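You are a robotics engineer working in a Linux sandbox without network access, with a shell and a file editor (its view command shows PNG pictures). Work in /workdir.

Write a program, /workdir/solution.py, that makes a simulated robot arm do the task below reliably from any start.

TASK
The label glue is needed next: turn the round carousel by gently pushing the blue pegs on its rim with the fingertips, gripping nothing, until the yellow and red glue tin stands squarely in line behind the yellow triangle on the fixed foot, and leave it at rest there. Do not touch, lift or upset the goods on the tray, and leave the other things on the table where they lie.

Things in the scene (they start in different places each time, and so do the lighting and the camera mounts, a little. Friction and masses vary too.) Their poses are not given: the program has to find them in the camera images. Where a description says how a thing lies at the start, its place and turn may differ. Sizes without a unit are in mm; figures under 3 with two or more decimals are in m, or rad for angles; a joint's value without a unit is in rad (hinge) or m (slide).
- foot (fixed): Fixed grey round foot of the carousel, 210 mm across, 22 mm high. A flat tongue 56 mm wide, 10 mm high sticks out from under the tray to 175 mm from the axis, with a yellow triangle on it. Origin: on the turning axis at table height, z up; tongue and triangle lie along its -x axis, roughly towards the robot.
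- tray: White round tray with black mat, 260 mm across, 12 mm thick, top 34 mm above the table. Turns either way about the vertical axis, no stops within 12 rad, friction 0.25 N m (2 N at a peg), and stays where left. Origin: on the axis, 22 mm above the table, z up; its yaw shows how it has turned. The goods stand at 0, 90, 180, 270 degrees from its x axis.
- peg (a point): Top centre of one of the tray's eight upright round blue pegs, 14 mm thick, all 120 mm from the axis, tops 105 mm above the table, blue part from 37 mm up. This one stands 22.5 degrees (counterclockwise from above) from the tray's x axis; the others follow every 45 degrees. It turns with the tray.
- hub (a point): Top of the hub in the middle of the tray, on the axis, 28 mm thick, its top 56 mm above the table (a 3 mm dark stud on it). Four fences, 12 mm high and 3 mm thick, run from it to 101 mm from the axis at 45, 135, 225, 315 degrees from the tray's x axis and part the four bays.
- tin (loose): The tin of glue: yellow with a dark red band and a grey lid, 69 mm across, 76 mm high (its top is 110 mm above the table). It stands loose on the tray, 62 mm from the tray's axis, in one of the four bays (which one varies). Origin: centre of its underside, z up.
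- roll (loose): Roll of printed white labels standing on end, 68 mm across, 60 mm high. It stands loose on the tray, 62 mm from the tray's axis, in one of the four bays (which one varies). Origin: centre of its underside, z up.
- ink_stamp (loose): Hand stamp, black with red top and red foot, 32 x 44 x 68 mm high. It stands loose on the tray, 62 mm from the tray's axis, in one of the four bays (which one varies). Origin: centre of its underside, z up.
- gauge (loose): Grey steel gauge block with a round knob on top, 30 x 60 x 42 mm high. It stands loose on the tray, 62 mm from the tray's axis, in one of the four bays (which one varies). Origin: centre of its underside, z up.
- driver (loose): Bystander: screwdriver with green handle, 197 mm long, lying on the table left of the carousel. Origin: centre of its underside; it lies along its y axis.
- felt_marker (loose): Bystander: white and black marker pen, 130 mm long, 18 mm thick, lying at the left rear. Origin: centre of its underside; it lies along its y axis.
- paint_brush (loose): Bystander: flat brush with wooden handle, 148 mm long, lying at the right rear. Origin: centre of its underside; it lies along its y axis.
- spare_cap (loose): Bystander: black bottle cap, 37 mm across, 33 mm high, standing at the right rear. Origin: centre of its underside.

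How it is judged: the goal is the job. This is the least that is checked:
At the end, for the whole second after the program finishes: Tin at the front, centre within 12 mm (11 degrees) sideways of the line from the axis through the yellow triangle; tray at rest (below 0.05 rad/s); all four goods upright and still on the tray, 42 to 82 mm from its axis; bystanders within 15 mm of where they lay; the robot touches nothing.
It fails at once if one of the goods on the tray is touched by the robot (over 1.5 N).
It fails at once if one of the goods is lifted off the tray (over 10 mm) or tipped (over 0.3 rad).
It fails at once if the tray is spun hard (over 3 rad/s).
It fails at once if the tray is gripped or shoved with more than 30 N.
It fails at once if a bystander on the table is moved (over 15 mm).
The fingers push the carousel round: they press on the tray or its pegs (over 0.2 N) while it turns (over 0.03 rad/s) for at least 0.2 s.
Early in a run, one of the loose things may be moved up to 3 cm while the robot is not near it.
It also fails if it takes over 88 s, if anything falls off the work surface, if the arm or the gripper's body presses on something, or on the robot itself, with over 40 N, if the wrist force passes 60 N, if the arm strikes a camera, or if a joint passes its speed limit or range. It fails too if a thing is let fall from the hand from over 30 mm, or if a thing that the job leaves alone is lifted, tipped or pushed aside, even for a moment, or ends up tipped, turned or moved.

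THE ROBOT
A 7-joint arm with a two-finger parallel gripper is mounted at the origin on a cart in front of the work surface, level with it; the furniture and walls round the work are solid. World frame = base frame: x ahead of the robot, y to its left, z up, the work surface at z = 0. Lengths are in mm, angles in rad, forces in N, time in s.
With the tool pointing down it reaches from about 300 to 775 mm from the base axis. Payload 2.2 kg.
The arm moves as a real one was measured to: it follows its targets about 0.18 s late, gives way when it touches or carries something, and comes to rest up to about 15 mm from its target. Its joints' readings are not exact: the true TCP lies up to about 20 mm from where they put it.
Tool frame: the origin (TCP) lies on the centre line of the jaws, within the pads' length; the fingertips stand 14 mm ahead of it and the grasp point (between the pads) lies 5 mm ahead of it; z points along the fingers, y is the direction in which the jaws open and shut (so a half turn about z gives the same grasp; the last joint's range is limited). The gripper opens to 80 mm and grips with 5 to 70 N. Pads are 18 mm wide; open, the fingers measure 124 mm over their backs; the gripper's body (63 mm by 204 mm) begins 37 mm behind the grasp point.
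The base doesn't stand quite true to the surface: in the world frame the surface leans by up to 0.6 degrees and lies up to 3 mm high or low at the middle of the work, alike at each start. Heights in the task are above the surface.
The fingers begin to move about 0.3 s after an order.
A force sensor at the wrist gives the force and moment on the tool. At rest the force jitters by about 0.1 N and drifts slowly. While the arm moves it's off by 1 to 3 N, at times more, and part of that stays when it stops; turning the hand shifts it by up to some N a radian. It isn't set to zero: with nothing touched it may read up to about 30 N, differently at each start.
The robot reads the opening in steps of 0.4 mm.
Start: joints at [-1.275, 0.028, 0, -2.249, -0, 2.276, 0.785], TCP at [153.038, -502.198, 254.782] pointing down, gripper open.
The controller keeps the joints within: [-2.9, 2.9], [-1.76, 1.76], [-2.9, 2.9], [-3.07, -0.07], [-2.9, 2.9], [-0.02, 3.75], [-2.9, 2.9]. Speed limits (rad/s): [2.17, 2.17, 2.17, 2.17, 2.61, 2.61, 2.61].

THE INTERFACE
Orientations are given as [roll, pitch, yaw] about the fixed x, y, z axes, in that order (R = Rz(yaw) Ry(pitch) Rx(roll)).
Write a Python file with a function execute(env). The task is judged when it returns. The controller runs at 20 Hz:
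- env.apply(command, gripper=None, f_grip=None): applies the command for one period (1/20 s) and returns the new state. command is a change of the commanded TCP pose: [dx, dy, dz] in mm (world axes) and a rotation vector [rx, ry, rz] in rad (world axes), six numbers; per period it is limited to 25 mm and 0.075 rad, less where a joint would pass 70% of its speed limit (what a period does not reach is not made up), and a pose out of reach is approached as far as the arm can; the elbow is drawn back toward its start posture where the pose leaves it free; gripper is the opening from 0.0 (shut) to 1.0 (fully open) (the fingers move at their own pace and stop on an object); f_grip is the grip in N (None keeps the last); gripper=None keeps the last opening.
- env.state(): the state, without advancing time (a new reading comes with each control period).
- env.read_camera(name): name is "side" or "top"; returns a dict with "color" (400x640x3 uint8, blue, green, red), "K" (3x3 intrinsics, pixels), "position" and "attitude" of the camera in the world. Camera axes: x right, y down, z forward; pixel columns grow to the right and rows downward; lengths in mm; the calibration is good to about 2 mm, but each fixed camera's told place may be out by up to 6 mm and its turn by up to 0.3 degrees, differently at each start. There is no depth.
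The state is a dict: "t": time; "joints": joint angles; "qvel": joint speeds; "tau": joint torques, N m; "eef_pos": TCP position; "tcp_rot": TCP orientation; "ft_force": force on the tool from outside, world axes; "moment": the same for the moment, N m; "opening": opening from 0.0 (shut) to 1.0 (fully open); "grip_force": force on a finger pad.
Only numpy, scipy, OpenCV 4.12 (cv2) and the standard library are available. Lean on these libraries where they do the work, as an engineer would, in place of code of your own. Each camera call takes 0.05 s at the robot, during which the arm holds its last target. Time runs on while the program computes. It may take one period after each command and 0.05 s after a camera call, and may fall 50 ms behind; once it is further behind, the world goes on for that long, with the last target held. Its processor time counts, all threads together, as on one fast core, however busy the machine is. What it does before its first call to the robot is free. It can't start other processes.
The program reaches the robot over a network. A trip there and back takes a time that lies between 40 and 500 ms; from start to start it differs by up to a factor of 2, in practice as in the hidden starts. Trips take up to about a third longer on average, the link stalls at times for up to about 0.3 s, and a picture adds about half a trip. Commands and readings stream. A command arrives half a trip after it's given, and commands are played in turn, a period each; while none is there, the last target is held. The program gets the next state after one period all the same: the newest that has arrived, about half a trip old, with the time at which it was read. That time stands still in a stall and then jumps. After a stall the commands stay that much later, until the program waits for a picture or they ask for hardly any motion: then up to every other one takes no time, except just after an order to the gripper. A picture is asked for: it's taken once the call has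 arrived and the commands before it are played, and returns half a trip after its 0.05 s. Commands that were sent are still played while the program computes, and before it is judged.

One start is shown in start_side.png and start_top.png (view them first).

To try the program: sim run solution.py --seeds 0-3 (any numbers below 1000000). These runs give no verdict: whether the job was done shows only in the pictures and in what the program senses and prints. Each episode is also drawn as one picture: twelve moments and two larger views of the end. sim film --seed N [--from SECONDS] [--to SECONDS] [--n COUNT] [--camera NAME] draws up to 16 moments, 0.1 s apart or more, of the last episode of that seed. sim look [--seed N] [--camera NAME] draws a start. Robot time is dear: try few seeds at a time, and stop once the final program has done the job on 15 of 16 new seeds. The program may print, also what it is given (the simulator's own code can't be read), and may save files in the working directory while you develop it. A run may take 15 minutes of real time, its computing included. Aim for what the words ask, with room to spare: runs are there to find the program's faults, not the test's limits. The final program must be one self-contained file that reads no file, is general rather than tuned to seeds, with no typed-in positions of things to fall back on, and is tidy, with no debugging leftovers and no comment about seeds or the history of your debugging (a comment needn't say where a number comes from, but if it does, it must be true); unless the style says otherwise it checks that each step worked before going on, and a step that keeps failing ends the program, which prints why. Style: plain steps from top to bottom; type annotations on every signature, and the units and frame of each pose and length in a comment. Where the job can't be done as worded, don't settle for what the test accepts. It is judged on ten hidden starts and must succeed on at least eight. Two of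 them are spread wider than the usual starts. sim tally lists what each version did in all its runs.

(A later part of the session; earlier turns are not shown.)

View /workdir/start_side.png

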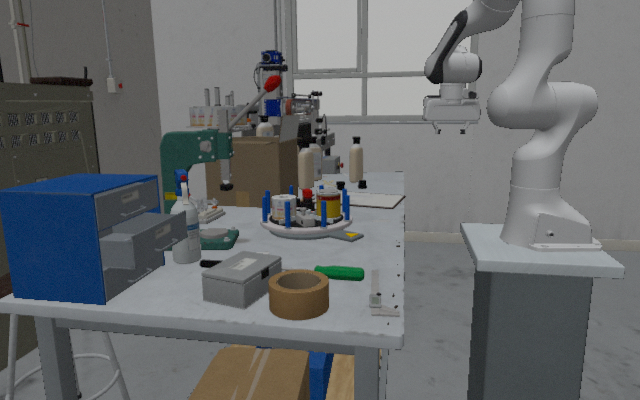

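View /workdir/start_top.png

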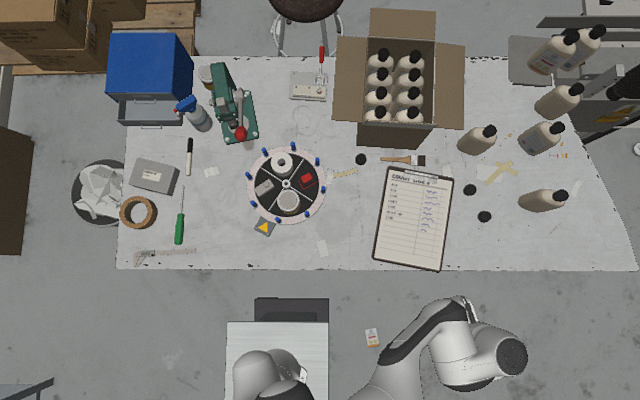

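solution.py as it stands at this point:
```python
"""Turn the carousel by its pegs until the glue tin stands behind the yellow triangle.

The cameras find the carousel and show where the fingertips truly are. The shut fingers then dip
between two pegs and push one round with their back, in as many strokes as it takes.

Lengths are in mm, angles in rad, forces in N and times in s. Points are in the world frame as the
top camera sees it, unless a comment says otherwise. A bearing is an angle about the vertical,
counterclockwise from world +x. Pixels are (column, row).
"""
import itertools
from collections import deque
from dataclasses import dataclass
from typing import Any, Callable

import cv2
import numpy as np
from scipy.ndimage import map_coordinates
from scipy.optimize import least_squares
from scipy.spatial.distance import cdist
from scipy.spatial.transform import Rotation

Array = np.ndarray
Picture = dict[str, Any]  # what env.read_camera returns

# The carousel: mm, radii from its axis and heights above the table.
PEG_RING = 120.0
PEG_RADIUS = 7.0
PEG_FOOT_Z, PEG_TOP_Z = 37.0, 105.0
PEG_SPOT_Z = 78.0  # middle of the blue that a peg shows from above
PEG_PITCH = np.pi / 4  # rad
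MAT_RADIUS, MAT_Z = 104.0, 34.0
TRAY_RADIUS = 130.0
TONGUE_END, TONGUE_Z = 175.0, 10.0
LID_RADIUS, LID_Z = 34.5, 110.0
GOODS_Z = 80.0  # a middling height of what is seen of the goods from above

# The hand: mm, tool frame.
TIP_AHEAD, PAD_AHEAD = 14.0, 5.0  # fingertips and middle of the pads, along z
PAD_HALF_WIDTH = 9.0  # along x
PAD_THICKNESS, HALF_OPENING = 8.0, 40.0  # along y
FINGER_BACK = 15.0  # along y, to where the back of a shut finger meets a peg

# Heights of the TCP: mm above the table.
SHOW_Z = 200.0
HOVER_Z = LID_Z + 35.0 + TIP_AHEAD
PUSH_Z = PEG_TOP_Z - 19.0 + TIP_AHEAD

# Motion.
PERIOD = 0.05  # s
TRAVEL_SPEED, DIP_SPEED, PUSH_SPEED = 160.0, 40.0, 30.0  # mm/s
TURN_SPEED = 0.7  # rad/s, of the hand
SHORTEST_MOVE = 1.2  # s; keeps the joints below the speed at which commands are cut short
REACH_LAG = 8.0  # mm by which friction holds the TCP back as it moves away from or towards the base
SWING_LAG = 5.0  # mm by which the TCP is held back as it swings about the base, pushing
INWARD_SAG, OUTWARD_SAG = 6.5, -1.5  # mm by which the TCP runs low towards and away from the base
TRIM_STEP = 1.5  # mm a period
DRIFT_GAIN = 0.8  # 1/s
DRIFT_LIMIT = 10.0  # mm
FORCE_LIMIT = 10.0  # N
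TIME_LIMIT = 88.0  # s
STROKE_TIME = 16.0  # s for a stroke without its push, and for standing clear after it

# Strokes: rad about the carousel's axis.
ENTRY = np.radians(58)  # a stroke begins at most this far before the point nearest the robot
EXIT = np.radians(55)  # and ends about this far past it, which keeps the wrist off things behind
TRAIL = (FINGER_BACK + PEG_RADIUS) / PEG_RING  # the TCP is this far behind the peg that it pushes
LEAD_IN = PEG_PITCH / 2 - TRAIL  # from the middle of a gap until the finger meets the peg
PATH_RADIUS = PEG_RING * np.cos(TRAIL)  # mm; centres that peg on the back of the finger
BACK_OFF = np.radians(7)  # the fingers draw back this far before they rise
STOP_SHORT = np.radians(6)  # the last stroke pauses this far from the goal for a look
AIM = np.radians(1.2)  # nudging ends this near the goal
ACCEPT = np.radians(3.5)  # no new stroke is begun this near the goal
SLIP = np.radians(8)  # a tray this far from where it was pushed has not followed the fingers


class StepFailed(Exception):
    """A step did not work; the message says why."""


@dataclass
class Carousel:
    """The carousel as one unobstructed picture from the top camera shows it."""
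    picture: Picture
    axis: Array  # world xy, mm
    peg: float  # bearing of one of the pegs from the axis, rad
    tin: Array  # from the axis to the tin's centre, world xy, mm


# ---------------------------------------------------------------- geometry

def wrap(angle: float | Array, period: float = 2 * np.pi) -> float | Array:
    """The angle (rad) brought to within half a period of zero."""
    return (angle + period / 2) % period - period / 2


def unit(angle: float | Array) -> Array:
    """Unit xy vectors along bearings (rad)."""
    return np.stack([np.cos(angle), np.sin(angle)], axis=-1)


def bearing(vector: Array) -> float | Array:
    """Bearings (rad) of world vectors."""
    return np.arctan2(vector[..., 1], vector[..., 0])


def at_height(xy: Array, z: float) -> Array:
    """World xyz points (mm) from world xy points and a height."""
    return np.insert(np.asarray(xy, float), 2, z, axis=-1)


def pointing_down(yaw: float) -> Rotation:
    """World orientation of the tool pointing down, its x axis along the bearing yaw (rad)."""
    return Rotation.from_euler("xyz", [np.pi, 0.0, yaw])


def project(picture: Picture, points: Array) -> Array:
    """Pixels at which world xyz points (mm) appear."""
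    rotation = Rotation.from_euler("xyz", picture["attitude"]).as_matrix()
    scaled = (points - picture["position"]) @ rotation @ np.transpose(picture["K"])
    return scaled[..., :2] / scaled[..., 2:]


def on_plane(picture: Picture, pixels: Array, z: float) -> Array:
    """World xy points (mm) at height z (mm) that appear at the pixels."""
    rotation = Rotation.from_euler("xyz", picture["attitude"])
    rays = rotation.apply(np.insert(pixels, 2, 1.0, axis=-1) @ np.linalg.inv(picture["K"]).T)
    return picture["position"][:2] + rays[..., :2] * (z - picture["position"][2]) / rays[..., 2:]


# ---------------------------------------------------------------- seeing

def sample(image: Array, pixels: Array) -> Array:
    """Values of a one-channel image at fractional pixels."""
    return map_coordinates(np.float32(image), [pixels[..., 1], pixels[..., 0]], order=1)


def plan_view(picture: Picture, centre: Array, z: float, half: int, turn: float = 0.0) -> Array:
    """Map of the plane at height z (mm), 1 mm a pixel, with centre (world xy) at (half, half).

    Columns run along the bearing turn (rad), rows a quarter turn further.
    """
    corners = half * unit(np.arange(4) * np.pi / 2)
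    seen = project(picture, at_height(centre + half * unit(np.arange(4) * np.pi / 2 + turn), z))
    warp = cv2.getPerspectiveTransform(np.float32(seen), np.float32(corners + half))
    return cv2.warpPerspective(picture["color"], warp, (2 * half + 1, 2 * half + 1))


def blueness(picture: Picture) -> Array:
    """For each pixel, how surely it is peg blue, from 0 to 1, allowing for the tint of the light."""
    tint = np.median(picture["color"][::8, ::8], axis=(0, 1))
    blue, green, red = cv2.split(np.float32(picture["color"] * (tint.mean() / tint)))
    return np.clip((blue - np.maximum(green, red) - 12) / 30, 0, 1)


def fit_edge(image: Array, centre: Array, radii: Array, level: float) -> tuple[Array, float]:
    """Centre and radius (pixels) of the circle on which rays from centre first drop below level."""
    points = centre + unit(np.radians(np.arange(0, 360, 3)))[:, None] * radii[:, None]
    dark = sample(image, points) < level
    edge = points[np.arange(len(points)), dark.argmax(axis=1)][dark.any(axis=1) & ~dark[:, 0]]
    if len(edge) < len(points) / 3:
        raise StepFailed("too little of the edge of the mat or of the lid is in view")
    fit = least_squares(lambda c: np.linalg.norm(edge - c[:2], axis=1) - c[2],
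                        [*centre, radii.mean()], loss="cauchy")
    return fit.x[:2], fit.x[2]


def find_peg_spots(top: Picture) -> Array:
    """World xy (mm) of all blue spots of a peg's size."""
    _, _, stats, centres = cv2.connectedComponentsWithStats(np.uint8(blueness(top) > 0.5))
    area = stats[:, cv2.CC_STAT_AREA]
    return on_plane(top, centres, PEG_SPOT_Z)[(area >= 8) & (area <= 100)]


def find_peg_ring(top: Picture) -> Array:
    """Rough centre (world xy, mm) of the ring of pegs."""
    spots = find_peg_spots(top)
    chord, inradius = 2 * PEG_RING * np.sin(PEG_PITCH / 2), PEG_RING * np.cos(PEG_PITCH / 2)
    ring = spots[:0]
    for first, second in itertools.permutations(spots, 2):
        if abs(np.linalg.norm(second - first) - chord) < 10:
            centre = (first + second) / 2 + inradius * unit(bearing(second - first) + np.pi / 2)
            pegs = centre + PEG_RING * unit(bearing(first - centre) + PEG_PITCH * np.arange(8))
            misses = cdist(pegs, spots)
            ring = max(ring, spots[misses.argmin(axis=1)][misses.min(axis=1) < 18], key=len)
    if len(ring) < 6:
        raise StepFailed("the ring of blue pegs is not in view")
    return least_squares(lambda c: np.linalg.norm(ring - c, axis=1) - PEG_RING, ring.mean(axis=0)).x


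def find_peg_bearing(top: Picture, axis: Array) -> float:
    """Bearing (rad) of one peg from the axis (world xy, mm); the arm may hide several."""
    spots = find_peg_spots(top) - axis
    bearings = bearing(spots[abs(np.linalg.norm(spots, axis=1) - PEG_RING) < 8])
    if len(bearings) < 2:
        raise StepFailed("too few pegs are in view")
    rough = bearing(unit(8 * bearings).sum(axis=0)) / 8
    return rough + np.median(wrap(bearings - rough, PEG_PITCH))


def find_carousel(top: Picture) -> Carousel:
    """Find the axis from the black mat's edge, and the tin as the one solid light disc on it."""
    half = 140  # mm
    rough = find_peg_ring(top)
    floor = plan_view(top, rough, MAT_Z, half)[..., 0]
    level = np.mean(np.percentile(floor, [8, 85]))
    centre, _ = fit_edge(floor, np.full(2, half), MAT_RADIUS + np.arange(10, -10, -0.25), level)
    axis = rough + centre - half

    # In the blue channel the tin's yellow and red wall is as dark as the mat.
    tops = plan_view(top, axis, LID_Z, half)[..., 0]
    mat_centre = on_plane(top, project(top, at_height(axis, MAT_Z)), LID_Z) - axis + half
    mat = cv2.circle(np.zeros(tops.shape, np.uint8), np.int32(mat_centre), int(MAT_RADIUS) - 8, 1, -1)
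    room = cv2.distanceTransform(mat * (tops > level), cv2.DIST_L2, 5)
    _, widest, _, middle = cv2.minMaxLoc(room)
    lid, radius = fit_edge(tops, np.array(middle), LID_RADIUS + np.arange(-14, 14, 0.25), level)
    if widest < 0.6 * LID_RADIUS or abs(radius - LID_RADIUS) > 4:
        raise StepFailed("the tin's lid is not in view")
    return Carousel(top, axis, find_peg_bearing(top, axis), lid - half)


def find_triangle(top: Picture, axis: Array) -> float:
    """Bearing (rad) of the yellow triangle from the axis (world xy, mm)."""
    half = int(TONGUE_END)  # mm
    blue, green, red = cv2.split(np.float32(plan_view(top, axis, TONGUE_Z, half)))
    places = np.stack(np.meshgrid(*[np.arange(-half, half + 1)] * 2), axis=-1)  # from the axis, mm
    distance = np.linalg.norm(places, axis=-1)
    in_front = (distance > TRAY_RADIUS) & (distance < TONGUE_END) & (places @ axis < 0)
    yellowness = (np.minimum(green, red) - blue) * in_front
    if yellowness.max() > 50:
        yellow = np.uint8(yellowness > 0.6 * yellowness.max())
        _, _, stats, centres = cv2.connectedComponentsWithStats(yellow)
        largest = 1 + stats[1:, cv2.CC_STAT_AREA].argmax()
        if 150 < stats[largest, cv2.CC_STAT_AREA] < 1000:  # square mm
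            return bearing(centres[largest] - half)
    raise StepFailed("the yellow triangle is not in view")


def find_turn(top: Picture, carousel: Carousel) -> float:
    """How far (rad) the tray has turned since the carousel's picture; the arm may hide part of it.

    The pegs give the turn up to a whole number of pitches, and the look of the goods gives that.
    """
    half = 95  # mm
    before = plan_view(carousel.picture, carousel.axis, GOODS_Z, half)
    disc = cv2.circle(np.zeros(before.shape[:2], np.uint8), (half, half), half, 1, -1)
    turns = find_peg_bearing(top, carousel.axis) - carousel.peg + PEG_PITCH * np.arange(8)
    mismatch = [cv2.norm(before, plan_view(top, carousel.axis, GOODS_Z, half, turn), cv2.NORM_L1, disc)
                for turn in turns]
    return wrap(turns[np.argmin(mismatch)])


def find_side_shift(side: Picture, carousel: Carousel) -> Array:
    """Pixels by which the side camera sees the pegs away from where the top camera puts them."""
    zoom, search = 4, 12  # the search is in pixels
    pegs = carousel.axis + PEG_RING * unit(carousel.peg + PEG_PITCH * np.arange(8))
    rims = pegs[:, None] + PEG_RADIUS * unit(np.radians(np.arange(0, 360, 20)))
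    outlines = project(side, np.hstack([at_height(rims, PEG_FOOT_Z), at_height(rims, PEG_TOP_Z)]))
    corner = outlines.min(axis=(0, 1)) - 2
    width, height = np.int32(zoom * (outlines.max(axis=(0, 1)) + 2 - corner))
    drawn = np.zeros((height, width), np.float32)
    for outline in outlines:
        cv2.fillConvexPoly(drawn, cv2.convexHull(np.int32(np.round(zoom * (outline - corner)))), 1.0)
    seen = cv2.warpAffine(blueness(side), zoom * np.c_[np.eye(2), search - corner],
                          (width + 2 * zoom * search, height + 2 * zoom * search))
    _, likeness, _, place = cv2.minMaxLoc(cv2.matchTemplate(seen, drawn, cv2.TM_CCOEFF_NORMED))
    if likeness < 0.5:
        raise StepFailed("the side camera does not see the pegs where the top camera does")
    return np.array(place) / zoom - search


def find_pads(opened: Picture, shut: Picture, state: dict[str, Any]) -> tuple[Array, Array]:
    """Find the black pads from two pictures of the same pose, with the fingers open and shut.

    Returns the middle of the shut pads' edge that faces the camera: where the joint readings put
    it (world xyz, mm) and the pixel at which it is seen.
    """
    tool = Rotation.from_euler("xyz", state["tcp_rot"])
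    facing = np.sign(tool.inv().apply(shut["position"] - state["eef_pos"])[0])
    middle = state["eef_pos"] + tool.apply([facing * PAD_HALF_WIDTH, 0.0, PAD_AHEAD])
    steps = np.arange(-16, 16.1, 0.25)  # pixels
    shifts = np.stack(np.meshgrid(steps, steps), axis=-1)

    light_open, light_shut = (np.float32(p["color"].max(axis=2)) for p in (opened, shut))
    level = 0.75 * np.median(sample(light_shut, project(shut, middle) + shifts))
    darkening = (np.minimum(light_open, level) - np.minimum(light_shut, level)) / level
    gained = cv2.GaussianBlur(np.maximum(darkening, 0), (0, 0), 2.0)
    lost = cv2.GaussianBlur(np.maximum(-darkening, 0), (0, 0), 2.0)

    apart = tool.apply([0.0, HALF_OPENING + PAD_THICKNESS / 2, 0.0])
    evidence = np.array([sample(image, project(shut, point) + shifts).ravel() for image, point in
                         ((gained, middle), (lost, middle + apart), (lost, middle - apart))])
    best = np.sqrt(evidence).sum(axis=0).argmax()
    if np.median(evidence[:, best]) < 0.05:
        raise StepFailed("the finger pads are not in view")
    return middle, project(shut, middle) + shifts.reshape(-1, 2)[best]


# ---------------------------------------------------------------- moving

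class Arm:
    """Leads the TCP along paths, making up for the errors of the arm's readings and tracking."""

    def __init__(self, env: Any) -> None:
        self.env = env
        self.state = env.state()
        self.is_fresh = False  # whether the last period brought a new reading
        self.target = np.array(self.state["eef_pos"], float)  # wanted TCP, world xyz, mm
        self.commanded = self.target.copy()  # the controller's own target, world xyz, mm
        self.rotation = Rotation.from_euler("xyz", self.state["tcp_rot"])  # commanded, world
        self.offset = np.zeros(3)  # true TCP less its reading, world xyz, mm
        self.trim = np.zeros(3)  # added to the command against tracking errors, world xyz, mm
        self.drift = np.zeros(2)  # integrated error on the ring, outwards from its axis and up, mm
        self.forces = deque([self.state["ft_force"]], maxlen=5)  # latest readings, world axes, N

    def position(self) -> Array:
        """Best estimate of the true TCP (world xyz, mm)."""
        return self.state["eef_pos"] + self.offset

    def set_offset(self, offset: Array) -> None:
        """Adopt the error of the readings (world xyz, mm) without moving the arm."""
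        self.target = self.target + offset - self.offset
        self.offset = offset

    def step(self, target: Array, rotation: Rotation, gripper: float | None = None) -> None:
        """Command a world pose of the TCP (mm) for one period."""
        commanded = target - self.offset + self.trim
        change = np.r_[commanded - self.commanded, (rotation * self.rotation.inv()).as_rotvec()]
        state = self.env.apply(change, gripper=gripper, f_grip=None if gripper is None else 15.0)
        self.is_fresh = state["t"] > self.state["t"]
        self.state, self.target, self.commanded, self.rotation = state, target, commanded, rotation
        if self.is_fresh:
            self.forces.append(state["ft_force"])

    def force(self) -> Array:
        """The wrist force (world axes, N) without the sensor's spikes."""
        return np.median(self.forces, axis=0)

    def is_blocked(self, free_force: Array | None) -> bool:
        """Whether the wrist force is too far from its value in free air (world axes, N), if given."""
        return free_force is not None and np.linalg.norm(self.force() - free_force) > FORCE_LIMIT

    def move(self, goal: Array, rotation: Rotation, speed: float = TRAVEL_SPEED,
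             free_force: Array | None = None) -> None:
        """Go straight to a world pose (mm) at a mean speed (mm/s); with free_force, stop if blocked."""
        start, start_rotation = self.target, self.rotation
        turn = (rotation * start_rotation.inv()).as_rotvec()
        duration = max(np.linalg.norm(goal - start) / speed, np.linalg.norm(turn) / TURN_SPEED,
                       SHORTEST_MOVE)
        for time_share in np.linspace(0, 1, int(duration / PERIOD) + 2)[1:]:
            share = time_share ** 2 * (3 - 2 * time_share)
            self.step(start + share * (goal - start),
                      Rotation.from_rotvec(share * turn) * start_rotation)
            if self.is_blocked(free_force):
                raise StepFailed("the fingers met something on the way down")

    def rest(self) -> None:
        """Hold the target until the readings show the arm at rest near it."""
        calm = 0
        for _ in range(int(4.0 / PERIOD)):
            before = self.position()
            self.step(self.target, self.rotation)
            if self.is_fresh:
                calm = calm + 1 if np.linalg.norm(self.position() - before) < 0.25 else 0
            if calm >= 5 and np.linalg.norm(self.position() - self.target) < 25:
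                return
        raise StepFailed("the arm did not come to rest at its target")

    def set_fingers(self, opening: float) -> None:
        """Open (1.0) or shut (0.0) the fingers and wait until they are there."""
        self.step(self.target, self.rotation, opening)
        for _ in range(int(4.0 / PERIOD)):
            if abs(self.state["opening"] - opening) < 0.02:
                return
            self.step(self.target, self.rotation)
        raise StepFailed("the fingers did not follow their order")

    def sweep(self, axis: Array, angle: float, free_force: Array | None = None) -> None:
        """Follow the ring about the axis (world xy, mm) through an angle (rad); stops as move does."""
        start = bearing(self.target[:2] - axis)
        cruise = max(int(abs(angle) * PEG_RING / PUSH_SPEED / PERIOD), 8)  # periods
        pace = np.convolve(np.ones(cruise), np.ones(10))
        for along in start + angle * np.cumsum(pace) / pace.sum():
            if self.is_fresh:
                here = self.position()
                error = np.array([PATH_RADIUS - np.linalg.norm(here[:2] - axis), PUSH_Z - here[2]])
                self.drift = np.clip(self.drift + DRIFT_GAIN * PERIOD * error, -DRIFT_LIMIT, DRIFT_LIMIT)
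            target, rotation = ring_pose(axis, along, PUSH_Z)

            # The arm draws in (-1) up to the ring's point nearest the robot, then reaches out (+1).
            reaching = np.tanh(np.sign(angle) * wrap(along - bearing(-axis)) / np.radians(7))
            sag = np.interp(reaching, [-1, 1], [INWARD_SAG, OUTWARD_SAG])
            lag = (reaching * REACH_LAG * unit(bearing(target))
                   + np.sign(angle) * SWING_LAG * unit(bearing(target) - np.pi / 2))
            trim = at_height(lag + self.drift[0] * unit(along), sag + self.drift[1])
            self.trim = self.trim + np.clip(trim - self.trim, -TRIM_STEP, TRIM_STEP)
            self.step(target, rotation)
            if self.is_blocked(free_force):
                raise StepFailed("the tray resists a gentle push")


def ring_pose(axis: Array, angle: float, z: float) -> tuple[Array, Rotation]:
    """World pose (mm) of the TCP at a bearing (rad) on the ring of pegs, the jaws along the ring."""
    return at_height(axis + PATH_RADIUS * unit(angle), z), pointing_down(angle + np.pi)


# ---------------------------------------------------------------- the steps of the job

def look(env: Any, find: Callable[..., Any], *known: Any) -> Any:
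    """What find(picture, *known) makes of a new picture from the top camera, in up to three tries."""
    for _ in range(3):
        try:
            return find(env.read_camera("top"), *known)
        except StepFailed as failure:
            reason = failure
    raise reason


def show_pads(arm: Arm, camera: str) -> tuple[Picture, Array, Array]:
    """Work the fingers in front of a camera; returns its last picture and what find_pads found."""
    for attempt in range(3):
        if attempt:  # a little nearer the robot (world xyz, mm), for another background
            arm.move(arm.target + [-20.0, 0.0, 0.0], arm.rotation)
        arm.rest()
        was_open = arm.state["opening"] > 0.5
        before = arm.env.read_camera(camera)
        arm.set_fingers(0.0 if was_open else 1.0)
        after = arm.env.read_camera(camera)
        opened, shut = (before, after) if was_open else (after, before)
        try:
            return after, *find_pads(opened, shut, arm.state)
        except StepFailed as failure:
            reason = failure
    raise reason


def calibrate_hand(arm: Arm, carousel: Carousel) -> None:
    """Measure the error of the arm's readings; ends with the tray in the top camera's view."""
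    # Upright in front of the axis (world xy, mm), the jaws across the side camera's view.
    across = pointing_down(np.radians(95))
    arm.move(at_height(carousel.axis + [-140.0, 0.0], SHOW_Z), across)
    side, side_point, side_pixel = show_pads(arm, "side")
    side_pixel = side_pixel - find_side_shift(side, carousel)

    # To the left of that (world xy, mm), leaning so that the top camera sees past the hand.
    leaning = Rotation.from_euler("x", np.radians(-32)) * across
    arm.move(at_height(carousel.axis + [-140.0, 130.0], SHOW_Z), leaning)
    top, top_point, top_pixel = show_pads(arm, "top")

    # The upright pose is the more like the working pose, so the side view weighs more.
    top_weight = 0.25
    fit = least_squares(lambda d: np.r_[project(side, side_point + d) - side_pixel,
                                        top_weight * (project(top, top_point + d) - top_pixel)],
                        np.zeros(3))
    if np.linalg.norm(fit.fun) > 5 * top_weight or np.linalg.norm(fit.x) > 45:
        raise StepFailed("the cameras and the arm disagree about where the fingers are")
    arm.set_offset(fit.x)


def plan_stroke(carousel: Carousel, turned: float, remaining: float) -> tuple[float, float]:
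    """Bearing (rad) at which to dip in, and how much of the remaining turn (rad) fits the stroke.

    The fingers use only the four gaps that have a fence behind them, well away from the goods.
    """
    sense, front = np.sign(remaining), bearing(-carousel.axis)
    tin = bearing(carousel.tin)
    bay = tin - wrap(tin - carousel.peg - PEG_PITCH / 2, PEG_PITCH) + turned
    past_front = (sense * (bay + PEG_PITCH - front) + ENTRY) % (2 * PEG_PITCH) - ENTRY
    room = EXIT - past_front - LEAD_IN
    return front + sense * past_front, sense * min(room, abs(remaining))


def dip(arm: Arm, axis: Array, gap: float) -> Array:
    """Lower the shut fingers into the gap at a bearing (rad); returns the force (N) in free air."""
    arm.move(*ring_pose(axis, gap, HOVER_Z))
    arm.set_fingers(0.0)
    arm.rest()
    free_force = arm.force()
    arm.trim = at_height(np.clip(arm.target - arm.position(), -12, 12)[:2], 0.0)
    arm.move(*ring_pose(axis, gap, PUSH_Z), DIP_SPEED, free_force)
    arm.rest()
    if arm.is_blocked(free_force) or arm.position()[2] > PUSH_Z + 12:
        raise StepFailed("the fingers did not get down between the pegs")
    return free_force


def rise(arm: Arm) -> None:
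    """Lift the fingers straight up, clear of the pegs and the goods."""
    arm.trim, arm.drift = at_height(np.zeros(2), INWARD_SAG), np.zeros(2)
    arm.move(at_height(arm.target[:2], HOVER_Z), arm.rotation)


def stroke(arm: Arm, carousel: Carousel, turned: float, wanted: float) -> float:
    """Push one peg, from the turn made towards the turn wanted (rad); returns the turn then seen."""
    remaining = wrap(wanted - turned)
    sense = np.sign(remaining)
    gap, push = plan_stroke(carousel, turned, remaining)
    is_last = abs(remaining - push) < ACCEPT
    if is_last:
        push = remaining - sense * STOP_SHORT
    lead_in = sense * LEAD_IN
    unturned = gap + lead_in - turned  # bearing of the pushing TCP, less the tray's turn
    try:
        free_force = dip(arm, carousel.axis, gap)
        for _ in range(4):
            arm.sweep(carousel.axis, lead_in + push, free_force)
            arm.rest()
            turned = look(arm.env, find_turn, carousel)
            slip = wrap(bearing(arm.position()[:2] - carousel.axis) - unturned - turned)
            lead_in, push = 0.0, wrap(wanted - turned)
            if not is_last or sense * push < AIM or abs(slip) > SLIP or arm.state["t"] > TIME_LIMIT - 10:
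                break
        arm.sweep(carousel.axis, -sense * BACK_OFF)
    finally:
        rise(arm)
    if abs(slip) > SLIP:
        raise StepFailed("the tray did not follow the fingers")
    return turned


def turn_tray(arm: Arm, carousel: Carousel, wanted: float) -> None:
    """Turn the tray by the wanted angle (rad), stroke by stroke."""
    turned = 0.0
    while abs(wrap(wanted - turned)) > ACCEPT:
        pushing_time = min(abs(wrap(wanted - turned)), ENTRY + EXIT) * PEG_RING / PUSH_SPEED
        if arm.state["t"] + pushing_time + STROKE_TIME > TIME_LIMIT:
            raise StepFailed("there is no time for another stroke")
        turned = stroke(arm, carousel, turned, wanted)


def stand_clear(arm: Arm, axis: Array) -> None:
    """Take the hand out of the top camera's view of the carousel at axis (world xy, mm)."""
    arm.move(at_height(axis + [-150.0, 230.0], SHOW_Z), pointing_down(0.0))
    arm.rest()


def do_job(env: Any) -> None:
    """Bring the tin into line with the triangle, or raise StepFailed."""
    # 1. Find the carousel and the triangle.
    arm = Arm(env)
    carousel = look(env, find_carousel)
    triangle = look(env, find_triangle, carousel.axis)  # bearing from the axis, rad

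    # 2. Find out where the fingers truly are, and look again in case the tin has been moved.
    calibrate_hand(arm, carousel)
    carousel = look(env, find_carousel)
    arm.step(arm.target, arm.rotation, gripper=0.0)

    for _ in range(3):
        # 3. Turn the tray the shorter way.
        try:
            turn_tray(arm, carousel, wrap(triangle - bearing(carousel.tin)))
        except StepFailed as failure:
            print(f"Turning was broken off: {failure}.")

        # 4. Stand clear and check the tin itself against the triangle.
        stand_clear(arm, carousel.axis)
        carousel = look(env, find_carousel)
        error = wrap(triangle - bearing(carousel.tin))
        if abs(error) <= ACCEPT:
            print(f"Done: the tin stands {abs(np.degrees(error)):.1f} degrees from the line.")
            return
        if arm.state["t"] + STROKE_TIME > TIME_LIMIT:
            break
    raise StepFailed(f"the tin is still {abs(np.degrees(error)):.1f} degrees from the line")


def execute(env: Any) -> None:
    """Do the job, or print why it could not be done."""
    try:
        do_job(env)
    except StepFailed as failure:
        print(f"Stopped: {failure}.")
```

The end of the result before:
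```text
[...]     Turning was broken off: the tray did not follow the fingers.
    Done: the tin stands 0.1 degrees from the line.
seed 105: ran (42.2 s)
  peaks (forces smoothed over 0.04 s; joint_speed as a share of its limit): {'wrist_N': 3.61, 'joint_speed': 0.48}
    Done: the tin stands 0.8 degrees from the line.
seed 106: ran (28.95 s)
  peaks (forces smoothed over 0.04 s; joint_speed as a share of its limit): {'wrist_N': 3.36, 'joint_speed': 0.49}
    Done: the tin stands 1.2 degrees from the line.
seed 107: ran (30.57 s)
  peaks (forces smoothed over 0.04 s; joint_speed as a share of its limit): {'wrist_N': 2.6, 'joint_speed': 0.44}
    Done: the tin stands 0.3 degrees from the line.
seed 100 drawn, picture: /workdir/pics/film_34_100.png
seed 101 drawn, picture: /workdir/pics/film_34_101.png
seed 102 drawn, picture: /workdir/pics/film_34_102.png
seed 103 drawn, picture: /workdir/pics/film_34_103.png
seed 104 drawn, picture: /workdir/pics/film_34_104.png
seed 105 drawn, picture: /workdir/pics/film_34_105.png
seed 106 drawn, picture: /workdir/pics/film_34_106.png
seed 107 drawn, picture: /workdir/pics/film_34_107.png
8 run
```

```bash
cd /workdir; cat solution.py hook.py > dev.py; sim run dev.py --seeds 103-104
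```

```text
seed 103: ran (57.19 s, 0.05 s of it while the program computed)
  peaks (forces smoothed over 0.04 s; joint_speed as a share of its limit): {'wrist_N': 5.43, 'joint_speed': 0.47}
  printed:
      0.0 find_carousel (array([602.4, -48.7]), 'tin -49.0 r 60.7')
      0.0 find_triangle 160.1
      11.1 calibrate_hand [-5.5 18.7 -9.1]
      11.1 find_carousel (array([602.4, -48.7]), 'tin -48.9 r 60.8')
      11.8 plan_stroke [   3.3  -46.3 -151. ]
      21.6 sweep -58.3 dr -1.5..-0.4 dz 0.3..1.9 F 5.5
      22.4 find_turn -46.9
      25.1 plan_stroke [  46.4  -89.4 -104.1]
      37.6 sweep -101.4 dr -5.6..0.9 dz -0.2..2.2 F 6.7
      38.2 find_turn -136.6
      40.6 plan_stroke [ 46.7 -14.4 -14.4]
      47.7 sweep -20.4 dr -6.2..-1.4 dz 0.1..2.1 F 4.3
      48.3 find_turn -146.0
      49.4 sweep -4.9 dr -4.1..-3.9 dz 1.0..1.0 F 4.3
      50.2 find_turn -150.6
      55.5 find_carousel (array([602.4, -48.9]), 'tin 163.2 r 61.3')
    Done: the tin stands 3.1 degrees from the line.
    key 449.92
seed 104: ran (56.56 s, 0.07 s of it while the program computed)
  peaks (forces smoothed over 0.04 s; joint_speed as a share of its limit): {'wrist_N': 3.27, 'joint_speed': 0.48}
  printed:
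      0.0 find_carousel (array([559. , -79.7]), 'tin 42.8 r 60.4')
      0.0 find_triangle 158.4
      11.3 calibrate_hand [-12.7   9.3  -7.1]
      11.3 find_carousel (array([559. , -79.7]), 'tin 42.8 r 60.4')
      12.0 plan_stroke [  4.9  38.1 115.6]
      21.2 sweep 50.1 dr -2.8..-0.4 dz -0.1..2.0 F 3.5
      21.8 find_turn 39.2
      24.4 plan_stroke [-45.9  76.4  76.4]
      35.6 sweep 82.4 dr -4.2..1.4 dz -0.7..1.7 F 4.2
      36.2 find_turn 19.9
    Turning was broken off: the tray did not follow the fingers.
      41.3 find_carousel (array([559. , -79.8]), 'tin 153.7 r 61.1')
      41.3 plan_stroke [25.2  4.7  4.7]
      47.5 sweep 10.7 dr -1.9..-1.3 dz 0.5..1.9 F 1.4
      48.0 find_turn 0.2
      49.2 sweep 4.5 dr -1.6..-1.4 dz -0.1..0.0 F 3.2
      49.8 find_turn 4.4
      54.8 find_carousel (array([559.1, -79.8]), 'tin 158.5 r 61.0')
    Done: the tin stands 0.1 degrees from the line.
    key 445.65
seed 103 drawn, picture: /workdir/pics/film_36_103.png
seed 104 drawn, picture: /workdir/pics/film_36_104.png
2 run
```

```bash
cd /workdir; cat > chk.py <<'E'
from solution import *
import pickle,glob
np.set_printoptions(precision=2,suppress=True,linewidth=170)
def rot(a): return np.array([[np.cos(a),-np.sin(a)],[np.sin(a),np.cos(a)]])
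def hub(p,ax):
    v=np.float32(plan_view(p,ax,57,20)[...,1]);return fit_edge(-v,np.array([20,20]),np.arange(19,8,-.2),-(np.percentile(v,10)+np.percentile(v,90))/2)[0]-20
def feat(v):
    b,g,r=cv2.split(np.float32(v));return np.dstack([g,3*(r-g)])
V=[]
for f in sorted(glob.glob('data/r_*')):
    G=pickle.load(open(f,'rb'));T=[(p,s) for n,p,s in G['pics'] if n=='top'];c=find_carousel(T[0][0]);e=find_carousel(T[-1][0])
    a=find_turn(T[-1][0],c);R=rot(a)
    print(f[7:13],'turn %.0f'%np.degrees(a),'lid bias',np.linalg.solve(np.eye(2)-R,e.tin-R@c.tin),'hub',hub(T[0][0],c.axis))
    for p,s in T:
        if s['t']<15: continue
        h=95;turns=find_peg_bearing(p,c.axis)-c.peg+PEG_PITCH*np.arange(8)
        P=np.stack(np.meshgrid(*[np.arange(-h,h+1)]*2),-1);disc=np.linalg.norm(P,axis=-1)<h
        w=on_plane(p,project(p,s['eef_pos']+[[0,0,60],[0,0,280]]),80.)-c.axis
        m=cv2.line(np.uint8(disc),np.int32(w[0]+h),np.int32(w[1]+h),0,150)
        now=plan_view(p,c.axis,80,h);B=[plan_view(c.picture,c.axis,80,h,-t) for t in turns];o=[]
        for F,M in((np.float32,np.uint8(disc)),(np.float32,m),(feat,m)):
            k=np.array([cv2.norm(F(now),F(b),cv2.NORM_L1,M) for b in B]);o.append('%7.1f %.2f'%(np.degrees(wrap(turns[k.argmin()])),np.sort(k)[1]/k.min()))
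        print('    ',o);V.append(now//(2-m[...,None]))
V=V[:len(V)//8*8];cv2.imwrite('t.png',np.vstack([np.hstack(V[i:i+8]) for i in range(0,len(V),8)]))
E
python3 chk.py
```

View /workdir/t.png

```text
417.96 turn -131 lid bias [-0.38 -0.72] hub [-0.62 -0.48]
     ['  -41.2 2.40', '  -41.2 2.28', '  -41.2 2.48']
     [' -125.1 1.70', ' -125.1 1.78', ' -125.1 1.55']
     [' -130.9 1.67', ' -130.9 1.75', ' -130.9 1.55']
     [' -130.9 1.70', ' -130.9 1.70', ' -130.9 1.77']
424.49 turn -152 lid bias [-0.52 -0.78] hub [-0.56 -0.12]
     ['  -95.1 1.57', '  -95.1 1.43', '  -95.1 1.76']
     [' -145.2 1.47', ' -145.2 1.87', ' -145.2 1.67']
     [' -152.3 1.47', ' -152.3 1.80', ' -152.3 1.64']
     [' -152.4 1.63', ' -152.4 1.63', ' -152.4 1.76']
438.29 turn 123 lid bias [-1.03 -0.3 ] hub [-0.64 -0.2 ]
     ['   39.6 1.95', '   39.6 2.20', '   39.6 2.58']
     ['  117.0 1.18', '  117.0 1.16', '  117.0 1.28']
     ['  122.5 1.17', '  122.5 1.11', '  122.5 1.23']
     ['  122.7 1.50', '  122.7 1.50', '  122.7 1.77']
445.65 turn 115 lid bias [-0.29 -0.48] hub [-0.64 -0.51]
     ['   39.2 1.91', '   39.2 2.04', '   39.2 2.46']
     ['   19.9 1.02', '  109.9 1.26', '  109.9 1.35']
     ['  110.3 1.43', '  110.3 1.43', '  110.3 1.71']
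     ['   20.5 1.03', '  110.5 1.27', '  110.5 1.37']
     ['  114.7 1.02', '  114.7 1.27', '  114.7 1.36']
     ['  115.0 1.45', '  115.0 1.45', '  115.0 1.72']
449.92 turn -150 lid bias [-1.02 -1.02] hub [-1.05 -0.4 ]
     ['  -46.9 2.19', '  -46.9 2.22', '  -46.9 2.44']
     [' -136.6 1.67', ' -136.6 1.71', ' -136.6 2.08']
     [' -146.0 1.51', ' -146.0 1.80', ' -146.0 1.80']
     [' -150.6 1.48', ' -150.6 1.73', ' -150.6 1.77']
     [' -150.4 1.80', ' -150.4 1.80', ' -150.4 2.00']
450.30 turn -152 lid bias [-0.66 -0.35] hub [-0.65 -0.23]
     ['  -68.1 2.11', '  -68.1 2.27', '  -68.1 2.10']
     [' -145.3 1.65', ' -145.3 1.82', ' -145.3 1.98']
     [' -151.3 1.76', ' -151.3 1.94', ' -151.3 2.06']
     [' -151.9 1.96', ' -151.9 1.96', ' -151.9 2.14']
```

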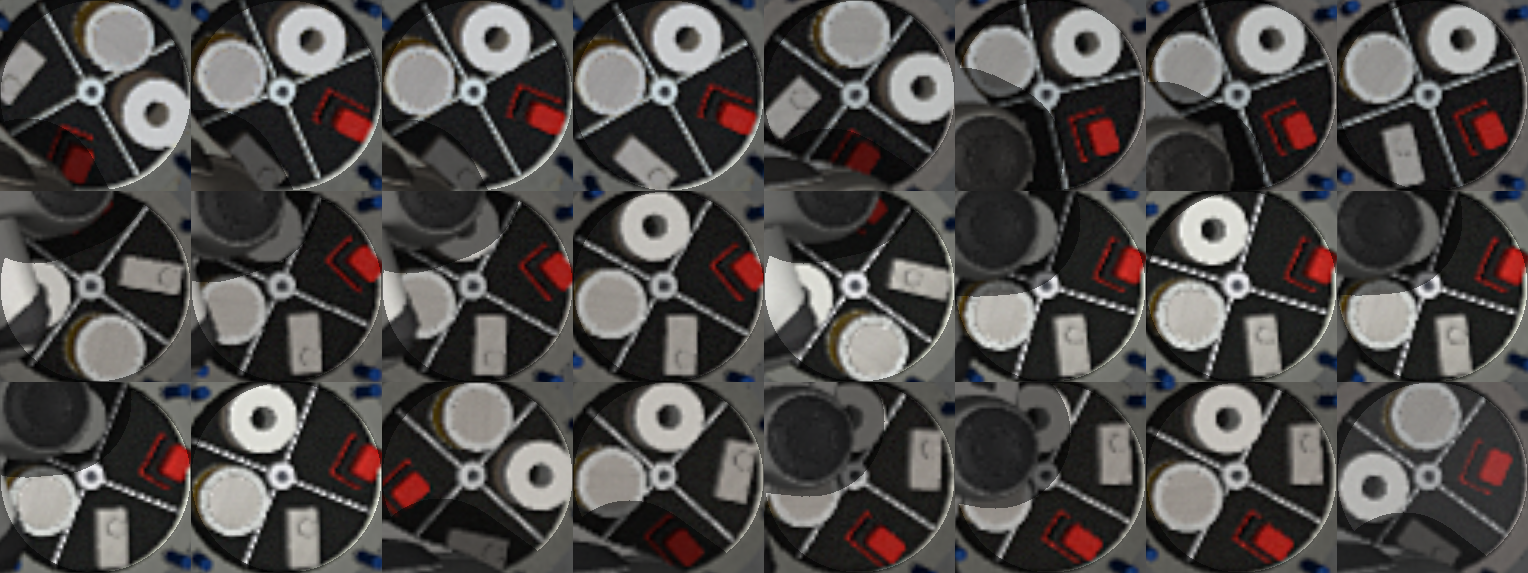

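```bash
cd /workdir; cat > ed.py <<'E'
s=open('solution.py').read()
i=s.index("def find_turn(");j=s.index("def find_side_shift")
s=s[:i]+'''def light_and_red(image: Array) -> Array:
    """Two channels that tell the goods apart: lightness and redness."""
    _, green, red = cv2.split(np.float32(image))
    return cv2.merge([green, 3 * (red - green)])


def find_turn(top: Picture, carousel: Carousel, tcp: Array) -> float:
    """How far (rad) the tray has turned since the carousel's picture, the hand at tcp (world xyz, mm).

    The pegs give the turn up to a whole number of pitches, and the look of the goods gives that.
    """
    half, wrist_radius, wrist_span = 95, 75, (60.0, 280.0)  # mm; the span is above the TCP
    axis = carousel.axis
    wrist = project(top, tcp + np.outer(wrist_span, [0, 0, 1]))
    low, high = np.int32(on_plane(top, wrist, GOODS_Z) - axis + half)
    now = light_and_red(plan_view(top, axis, GOODS_Z, half))
    in_view = cv2.circle(np.zeros(now.shape[:2], np.uint8), (half, half), half, 1, -1)
    cv2.line(in_view, low, high, 0, 2 * wrist_radius)

    turns = find_peg_bearing(top, axis) - carousel.peg + PEG_PITCH * np.arange(8)
    guesses = [light_and_red(plan_view(carousel.picture, axis, GOODS_Z, half, -turn)) for turn in turns]
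    return wrap(turns[np.argmin([cv2.norm(now, guess, cv2.NORM_L1, in_view) for guess in guesses])])


'''+s[j:]
s=s.replace("look(arm.env, find_turn, carousel)","look(arm.env, find_turn, carousel, arm.position())")
open('solution.py','w').write(s)
E
python3 ed.py; python3 - <<'E' && sim run solution.py --seeds 200-215 | grep -v 'printed'; sim tally
from solution import *
import pickle,glob
for f in sorted(glob.glob('data/r_*')):
    G=pickle.load(open(f,'rb'));T=[(p,s) for n,p,s in G['pics'] if n=='top'];c=find_carousel(T[0][0])
    print([round(np.degrees(find_turn(p,c,s['eef_pos']+[-8,9,-8]))) for p,s in T if s['t']>15])
E
```

```text
[-41, -125, -131, -131]
[-95, -145, -152, -152]
[40, 117, 122, 123]
[39, 110, 110, 111, 115, 115]
[-47, -137, -146, -151, -150]
[-68, -145, -151, -152]
seed 200: ran (40.81 s)
  peaks (forces smoothed over 0.04 s; joint_speed as a share of its limit): {'wrist_N': 3.08, 'joint_speed': 0.47}
    Done: the tin stands 0.5 degrees from the line.
seed 201: ran (56.76 s)
  peaks (forces smoothed over 0.04 s; joint_speed as a share of its limit): {'wrist_N': 3.23, 'joint_speed': 0.5}
    Done: the tin stands 0.1 degrees from the line.
seed 202: ran (28.92 s)
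  peaks (forces smoothed over 0.04 s; joint_speed as a share of its limit): {'wrist_N': 3.06, 'joint_speed': 0.5}
    Done: the tin stands 0.1 degrees from the line.
seed 203: ran (44.92 s)
  peaks (forces smoothed over 0.04 s; joint_speed as a share of its limit): {'wrist_N': 4.17, 'joint_speed': 0.47}
    Done: the tin stands 1.5 degrees from the line.
seed 204: ran (39.28 s)
  peaks (forces smoothed over 0.04 s; joint_speed as a share of its limit): {'wrist_N': 2.83, 'joint_speed': 0.48}
    Done: the tin stands 0.8 degrees from the line.
seed 205: ran (48.71 s)
  peaks (forces smoothed over 0.04 s; joint_speed as a share of its limit): {'wrist_N': 3.96, 'joint_speed': 0.47}
    Done: the tin stands 0.7 degrees from the line.
seed 206: ran (47.37 s)
  peaks (forces smoothed over 0.04 s; joint_speed as a share of its limit): {'wrist_N': 3.96, 'joint_speed': 0.48}
    Done: the tin stands 1.3 degrees from the line.
seed 207: ran (31.27 s)
  peaks (forces smoothed over 0.04 s; joint_speed as a share of its limit): {'wrist_N': 3.25, 'joint_speed': 0.44}
    Done: the tin stands 0.0 degrees from the line.
seed 208: ran (29.58 s)
  peaks (forces smoothed over 0.04 s; joint_speed as a share of its limit): {'wrist_N': 3.59, 'joint_speed': 0.47}
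    Done: the tin stands 0.8 degrees from the line.
seed 209: ran (46.93 s)
  peaks (forces smoothed over 0.04 s; joint_speed as a share of its limit): {'wrist_N': 3.85, 'joint_speed': 0.48}
    Done: the tin stands 0.6 degrees from the line.
seed 210: ran (41.08 s)
  peaks (forces smoothed over 0.04 s; joint_speed as a share of its limit): {'wrist_N': 2.67, 'joint_speed': 0.48}
    Done: the tin stands 0.4 degrees from the line.
seed 211: ran (54.57 s)
  peaks (forces smoothed over 0.04 s; joint_speed as a share of its limit): {'wrist_N': 3.7, 'joint_speed': 0.48}
    Done: the tin stands 0.1 degrees from the line.
seed 212: ran (47.83 s)
  peaks (forces smoothed over 0.04 s; joint_speed as a share of its limit): {'wrist_N': 3.46, 'joint_speed': 0.48}
    Done: the tin stands 1.4 degrees from the line.
seed 213: ran (56.48 s)
  peaks (forces smoothed over 0.04 s; joint_speed as a share of its limit): {'wrist_N': 3.62, 'joint_speed': 0.48}
    Done: the tin stands 1.1 degrees from the line.
seed 214: ran (40.75 s)
  peaks (forces smoothed over 0.04 s; joint_speed as a share of its limit): {'wrist_N': 4.59, 'joint_speed': 0.51}
    Done: the tin stands 1.4 degrees from the line.
seed 215: ran (38.22 s)
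  peaks (forces smoothed over 0.04 s; joint_speed as a share of its limit): {'wrist_N': 3.2, 'joint_speed': 0.47}
    Done: the tin stands 0.1 degrees from the line.
seed 200 drawn, picture: /workdir/pics/film_52_200.png
seed 201 drawn, picture: /workdir/pics/film_52_201.png
seed 202 drawn, picture: /workdir/pics/film_52_202.png
seed 203 drawn, picture: /workdir/pics/film_52_203.png
seed 204 drawn, picture: /workdir/pics/film_52_204.png
seed 205 drawn, picture: /workdir/pics/film_52_205.png
seed 206 drawn, picture: /workdir/pics/film_52_206.png
seed 207 drawn, picture: /workdir/pics/film_52_207.png
seed 208 drawn, picture: /workdir/pics/film_52_208.png
seed 209 drawn, picture: /workdir/pics/film_52_209.png
seed 210 drawn, picture: /workdir/pics/film_52_210.png
seed 211 drawn, picture: /workdir/pics/film_52_211.png
seed 212 drawn, picture: /workdir/pics/film_52_212.png
seed 213 drawn, picture: /workdir/pics/film_52_213.png
seed 214 drawn, picture: /workdir/pics/film_52_214.png
seed 215 drawn, picture: /workdir/pics/film_52_215.png
16 run
version 1, grab.py: 8 runs, on seeds 0-7; peak wrist force 0 N, highest fall 0 mm, largest shift of a thing to be left alone 0 mm
version 2, exp1.py: 2 runs, on seeds 0-1; peak wrist force 1 N, highest fall 0 mm, largest shift of a thing to be left alone 0 mm
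version 3, dev.py: 2 runs, on seeds 0-1; peak wrist force 4 N, highest fall 0 mm, largest shift of a thing to be left alone 0 mm
version 4, dev.py: 6 runs, on seeds 2-7; peak wrist force 5 N, highest fall 0 mm, largest shift of a thing to be left alone 0 mm
version 5, dev.py: 4 runs, on seeds 4-7; peak wrist force 5 N, highest fall 0 mm, largest shift of a thing to be left alone 0 mm
version 6, dev.py: 4 runs, on seeds 5-8; peak wrist force 5 N, highest fall 0 mm, largest shift of a thing to be left alone 0 mm
version 7, solution.py: 8 runs, on seeds 100-107; peak wrist force 5 N, highest fall 0 mm, largest shift of a thing to be left alone 0 mm
version 8, dev.py: 2 runs, on seeds 103-104; peak wrist force 5 N, highest fall 0 mm, largest shift of a thing to be left alone 0 mm
version 9, solution.py as it stands: 16 runs, on seeds 200-215; peak wrist force 5 N, highest fall 0 mm, largest shift of a thing to be left alone 0 mm
```

```bash
cd /workdir; python3 - <<'E'
import cv2,numpy as np
T=[]
for s in range(200,216):
    im=cv2.imread(f'pics/film_52_{s}.png')
    T.append(np.vstack([cv2.resize(im[815:975,180:360],(315,280)),cv2.resize(im[860:980,800:980],(315,210))]))
T+=[T[0]*0]*2
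cv2.imwrite('t.png',np.vstack([np.hstack(T[i:i+6]) for i in (0,6,12)]))
E
sed -n '/^def stroke/,$p' solution.py
```

View /workdir/t.png

```text
def stroke(arm: Arm, carousel: Carousel, turned: float, wanted: float) -> float:
    """Push one peg, from the turn made towards the turn wanted (rad); returns the turn then seen."""
    remaining = wrap(wanted - turned)
    sense = np.sign(remaining)
    gap, push = plan_stroke(carousel, turned, remaining)
    is_last = abs(remaining - push) < ACCEPT
    if is_last:
        push = remaining - sense * STOP_SHORT
    lead_in = sense * LEAD_IN
    unturned = gap + lead_in - turned  # bearing of the pushing TCP, less the tray's turn
    try:
        free_force = dip(arm, carousel.axis, gap)
        for _ in range(4):
            arm.sweep(carousel.axis, lead_in + push, free_force)
            arm.rest()
            turned = look(arm.env, find_turn, carousel, arm.position())
            slip = wrap(bearing(arm.position()[:2] - carousel.axis) - unturned - turned)
            lead_in, push = 0.0, wrap(wanted - turned)
            if not is_last or sense * push < AIM or abs(slip) > SLIP or arm.state["t"] > TIME_LIMIT - 10:
                break
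        arm.sweep(carousel.axis, -sense * BACK_OFF)
    finally:
        rise(arm)
    if abs(slip) > SLIP:
        raise StepFailed("the tray did not follow the fingers")
    return turned


def turn_tray(arm: Arm, carousel: Carousel, wanted: float) -> None:
    """Turn the tray by the wanted angle (rad), stroke by stroke."""
    turned = 0.0
    while abs(wrap(wanted - turned)) > ACCEPT:
        pushing_time = min(abs(wrap(wanted - turned)), ENTRY + EXIT) * PEG_RING / PUSH_SPEED
        if arm.state["t"] + pushing_time + STROKE_TIME > TIME_LIMIT:
            raise StepFailed("there is no time for another stroke")
        turned = stroke(arm, carousel, turned, wanted)


def stand_clear(arm: Arm, axis: Array) -> None:
    """Take the hand out of the top camera's view of the carousel at axis (world xy, mm)."""
    arm.move(at_height(axis + [-150.0, 230.0], SHOW_Z), pointing_down(0.0))
    arm.rest()


def do_job(env: Any) -> None:
    """Bring the tin into line with the triangle, or raise StepFailed."""
    # 1. Find the carousel and the triangle.
    arm = Arm(env)
    carousel = look(env, find_carousel)
    triangle = look(env, find_triangle, carousel.axis)  # bearing from the axis, rad

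    # 2. Find out where the fingers truly are, and look again in case the tin has been moved.
    calibrate_hand(arm, carousel)
    carousel = look(env, find_carousel)
    arm.step(arm.target, arm.rotation, gripper=0.0)

    for _ in range(3):
        # 3. Turn the tray the shorter way.
        try:
            turn_tray(arm, carousel, wrap(triangle - bearing(carousel.tin)))
        except StepFailed as failure:
            print(f"Turning was broken off: {failure}.")

        # 4. Stand clear and check the tin itself against the triangle.
        stand_clear(arm, carousel.axis)
        carousel = look(env, find_carousel)
        error = wrap(triangle - bearing(carousel.tin))
        if abs(error) <= ACCEPT:
            print(f"Done: the tin stands {abs(np.degrees(error)):.1f} degrees from the line.")
            return
        if arm.state["t"] + STROKE_TIME > TIME_LIMIT:
            break
    raise StepFailed(f"the tin is still {abs(np.degrees(error)):.1f} degrees from the line")


def execute(env: Any) -> None:
    """Do the job, or print why it could not be done."""
    try:
        do_job(env)
    except StepFailed as failure:
        print(f"Stopped: {failure}.")
```

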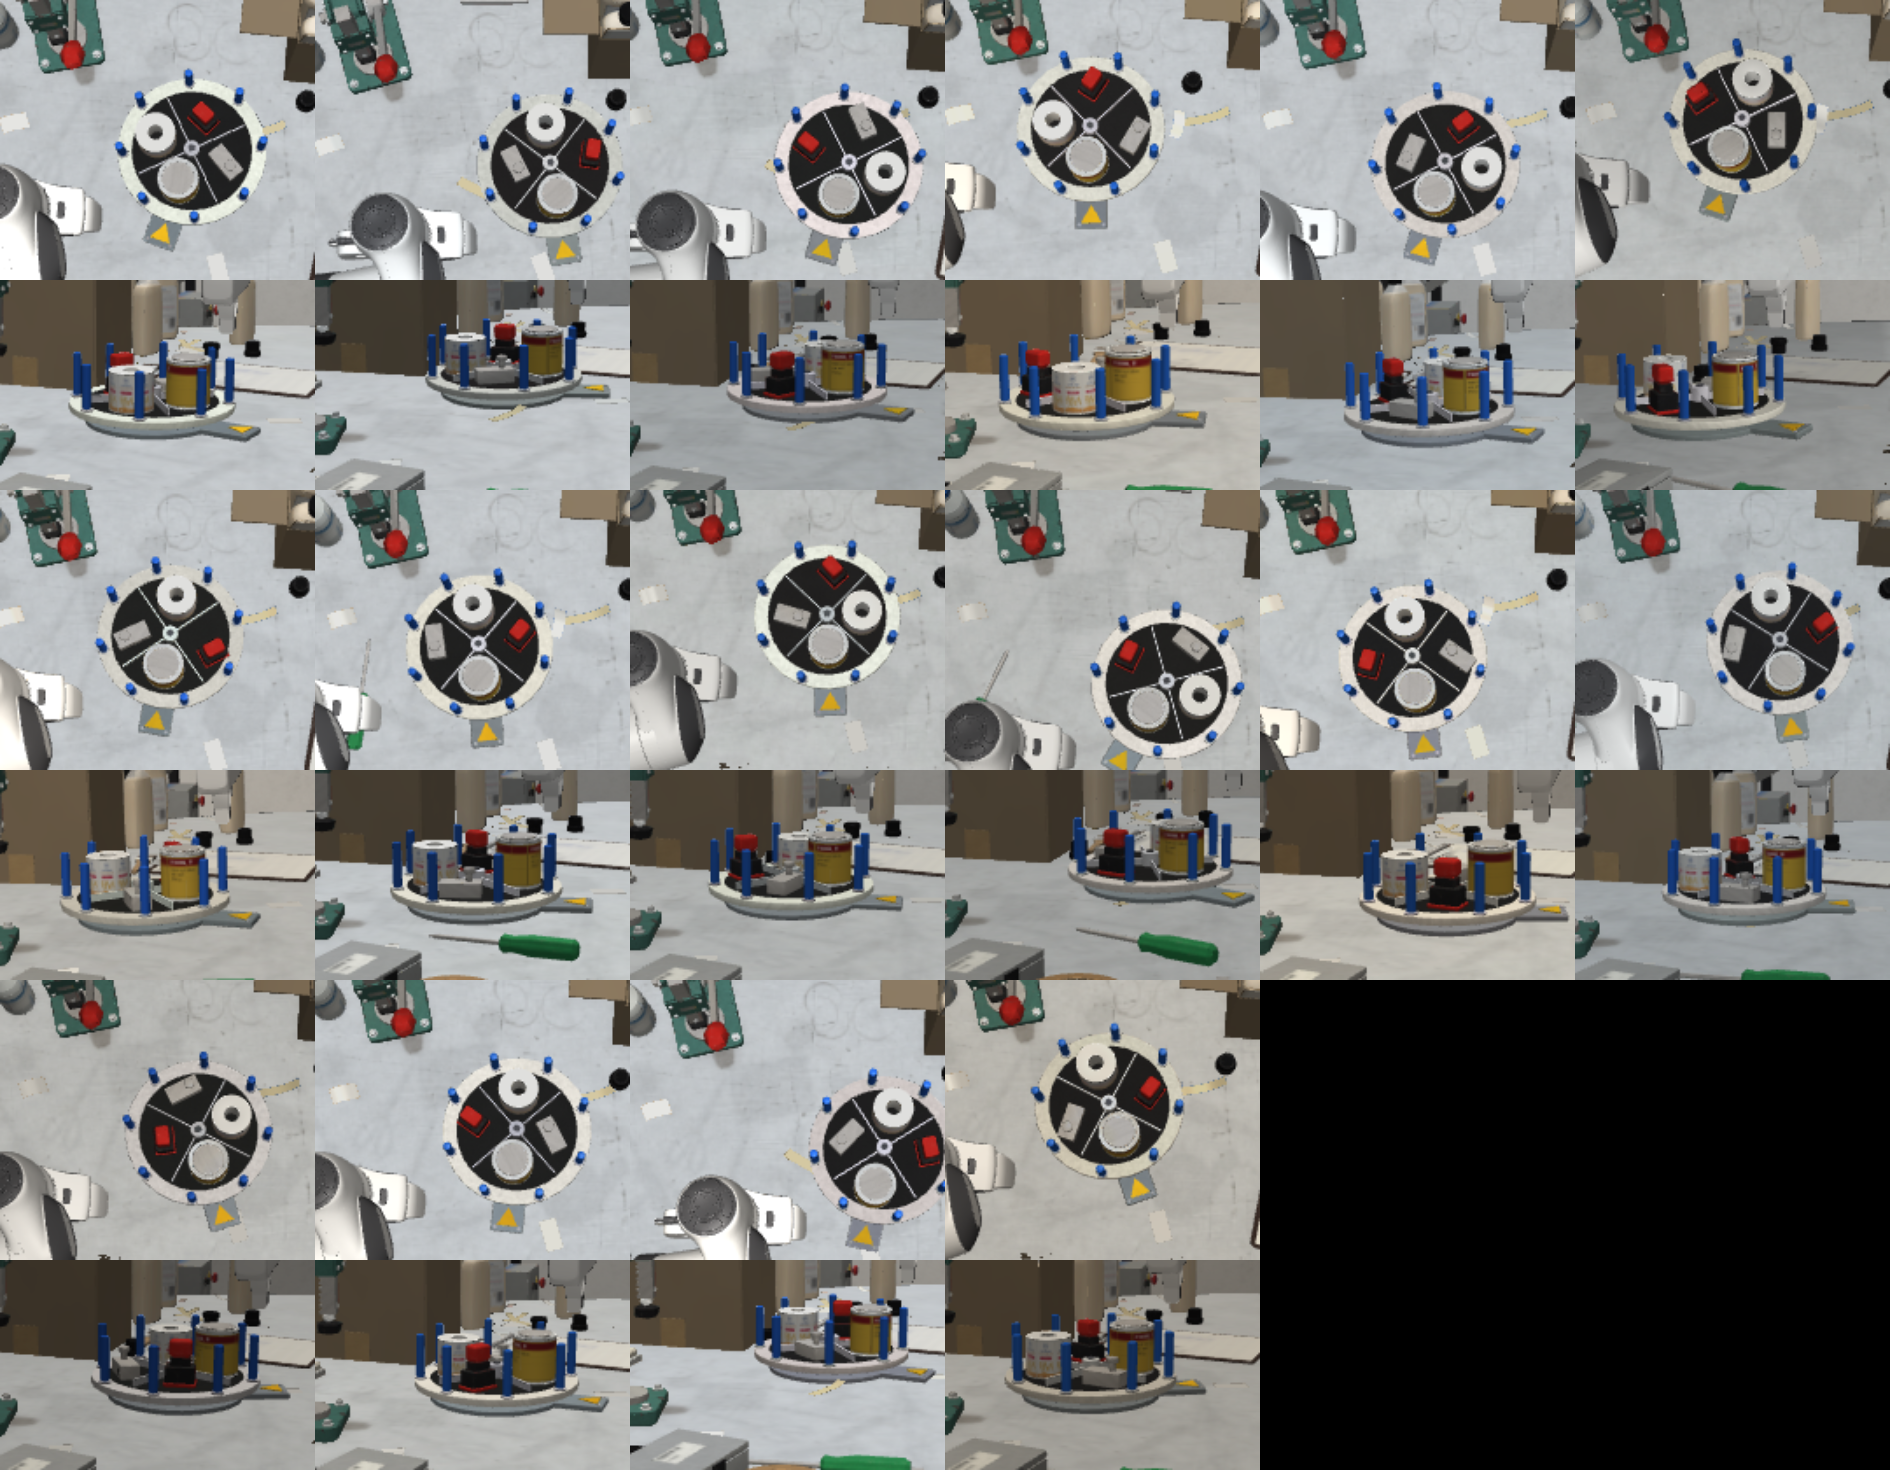

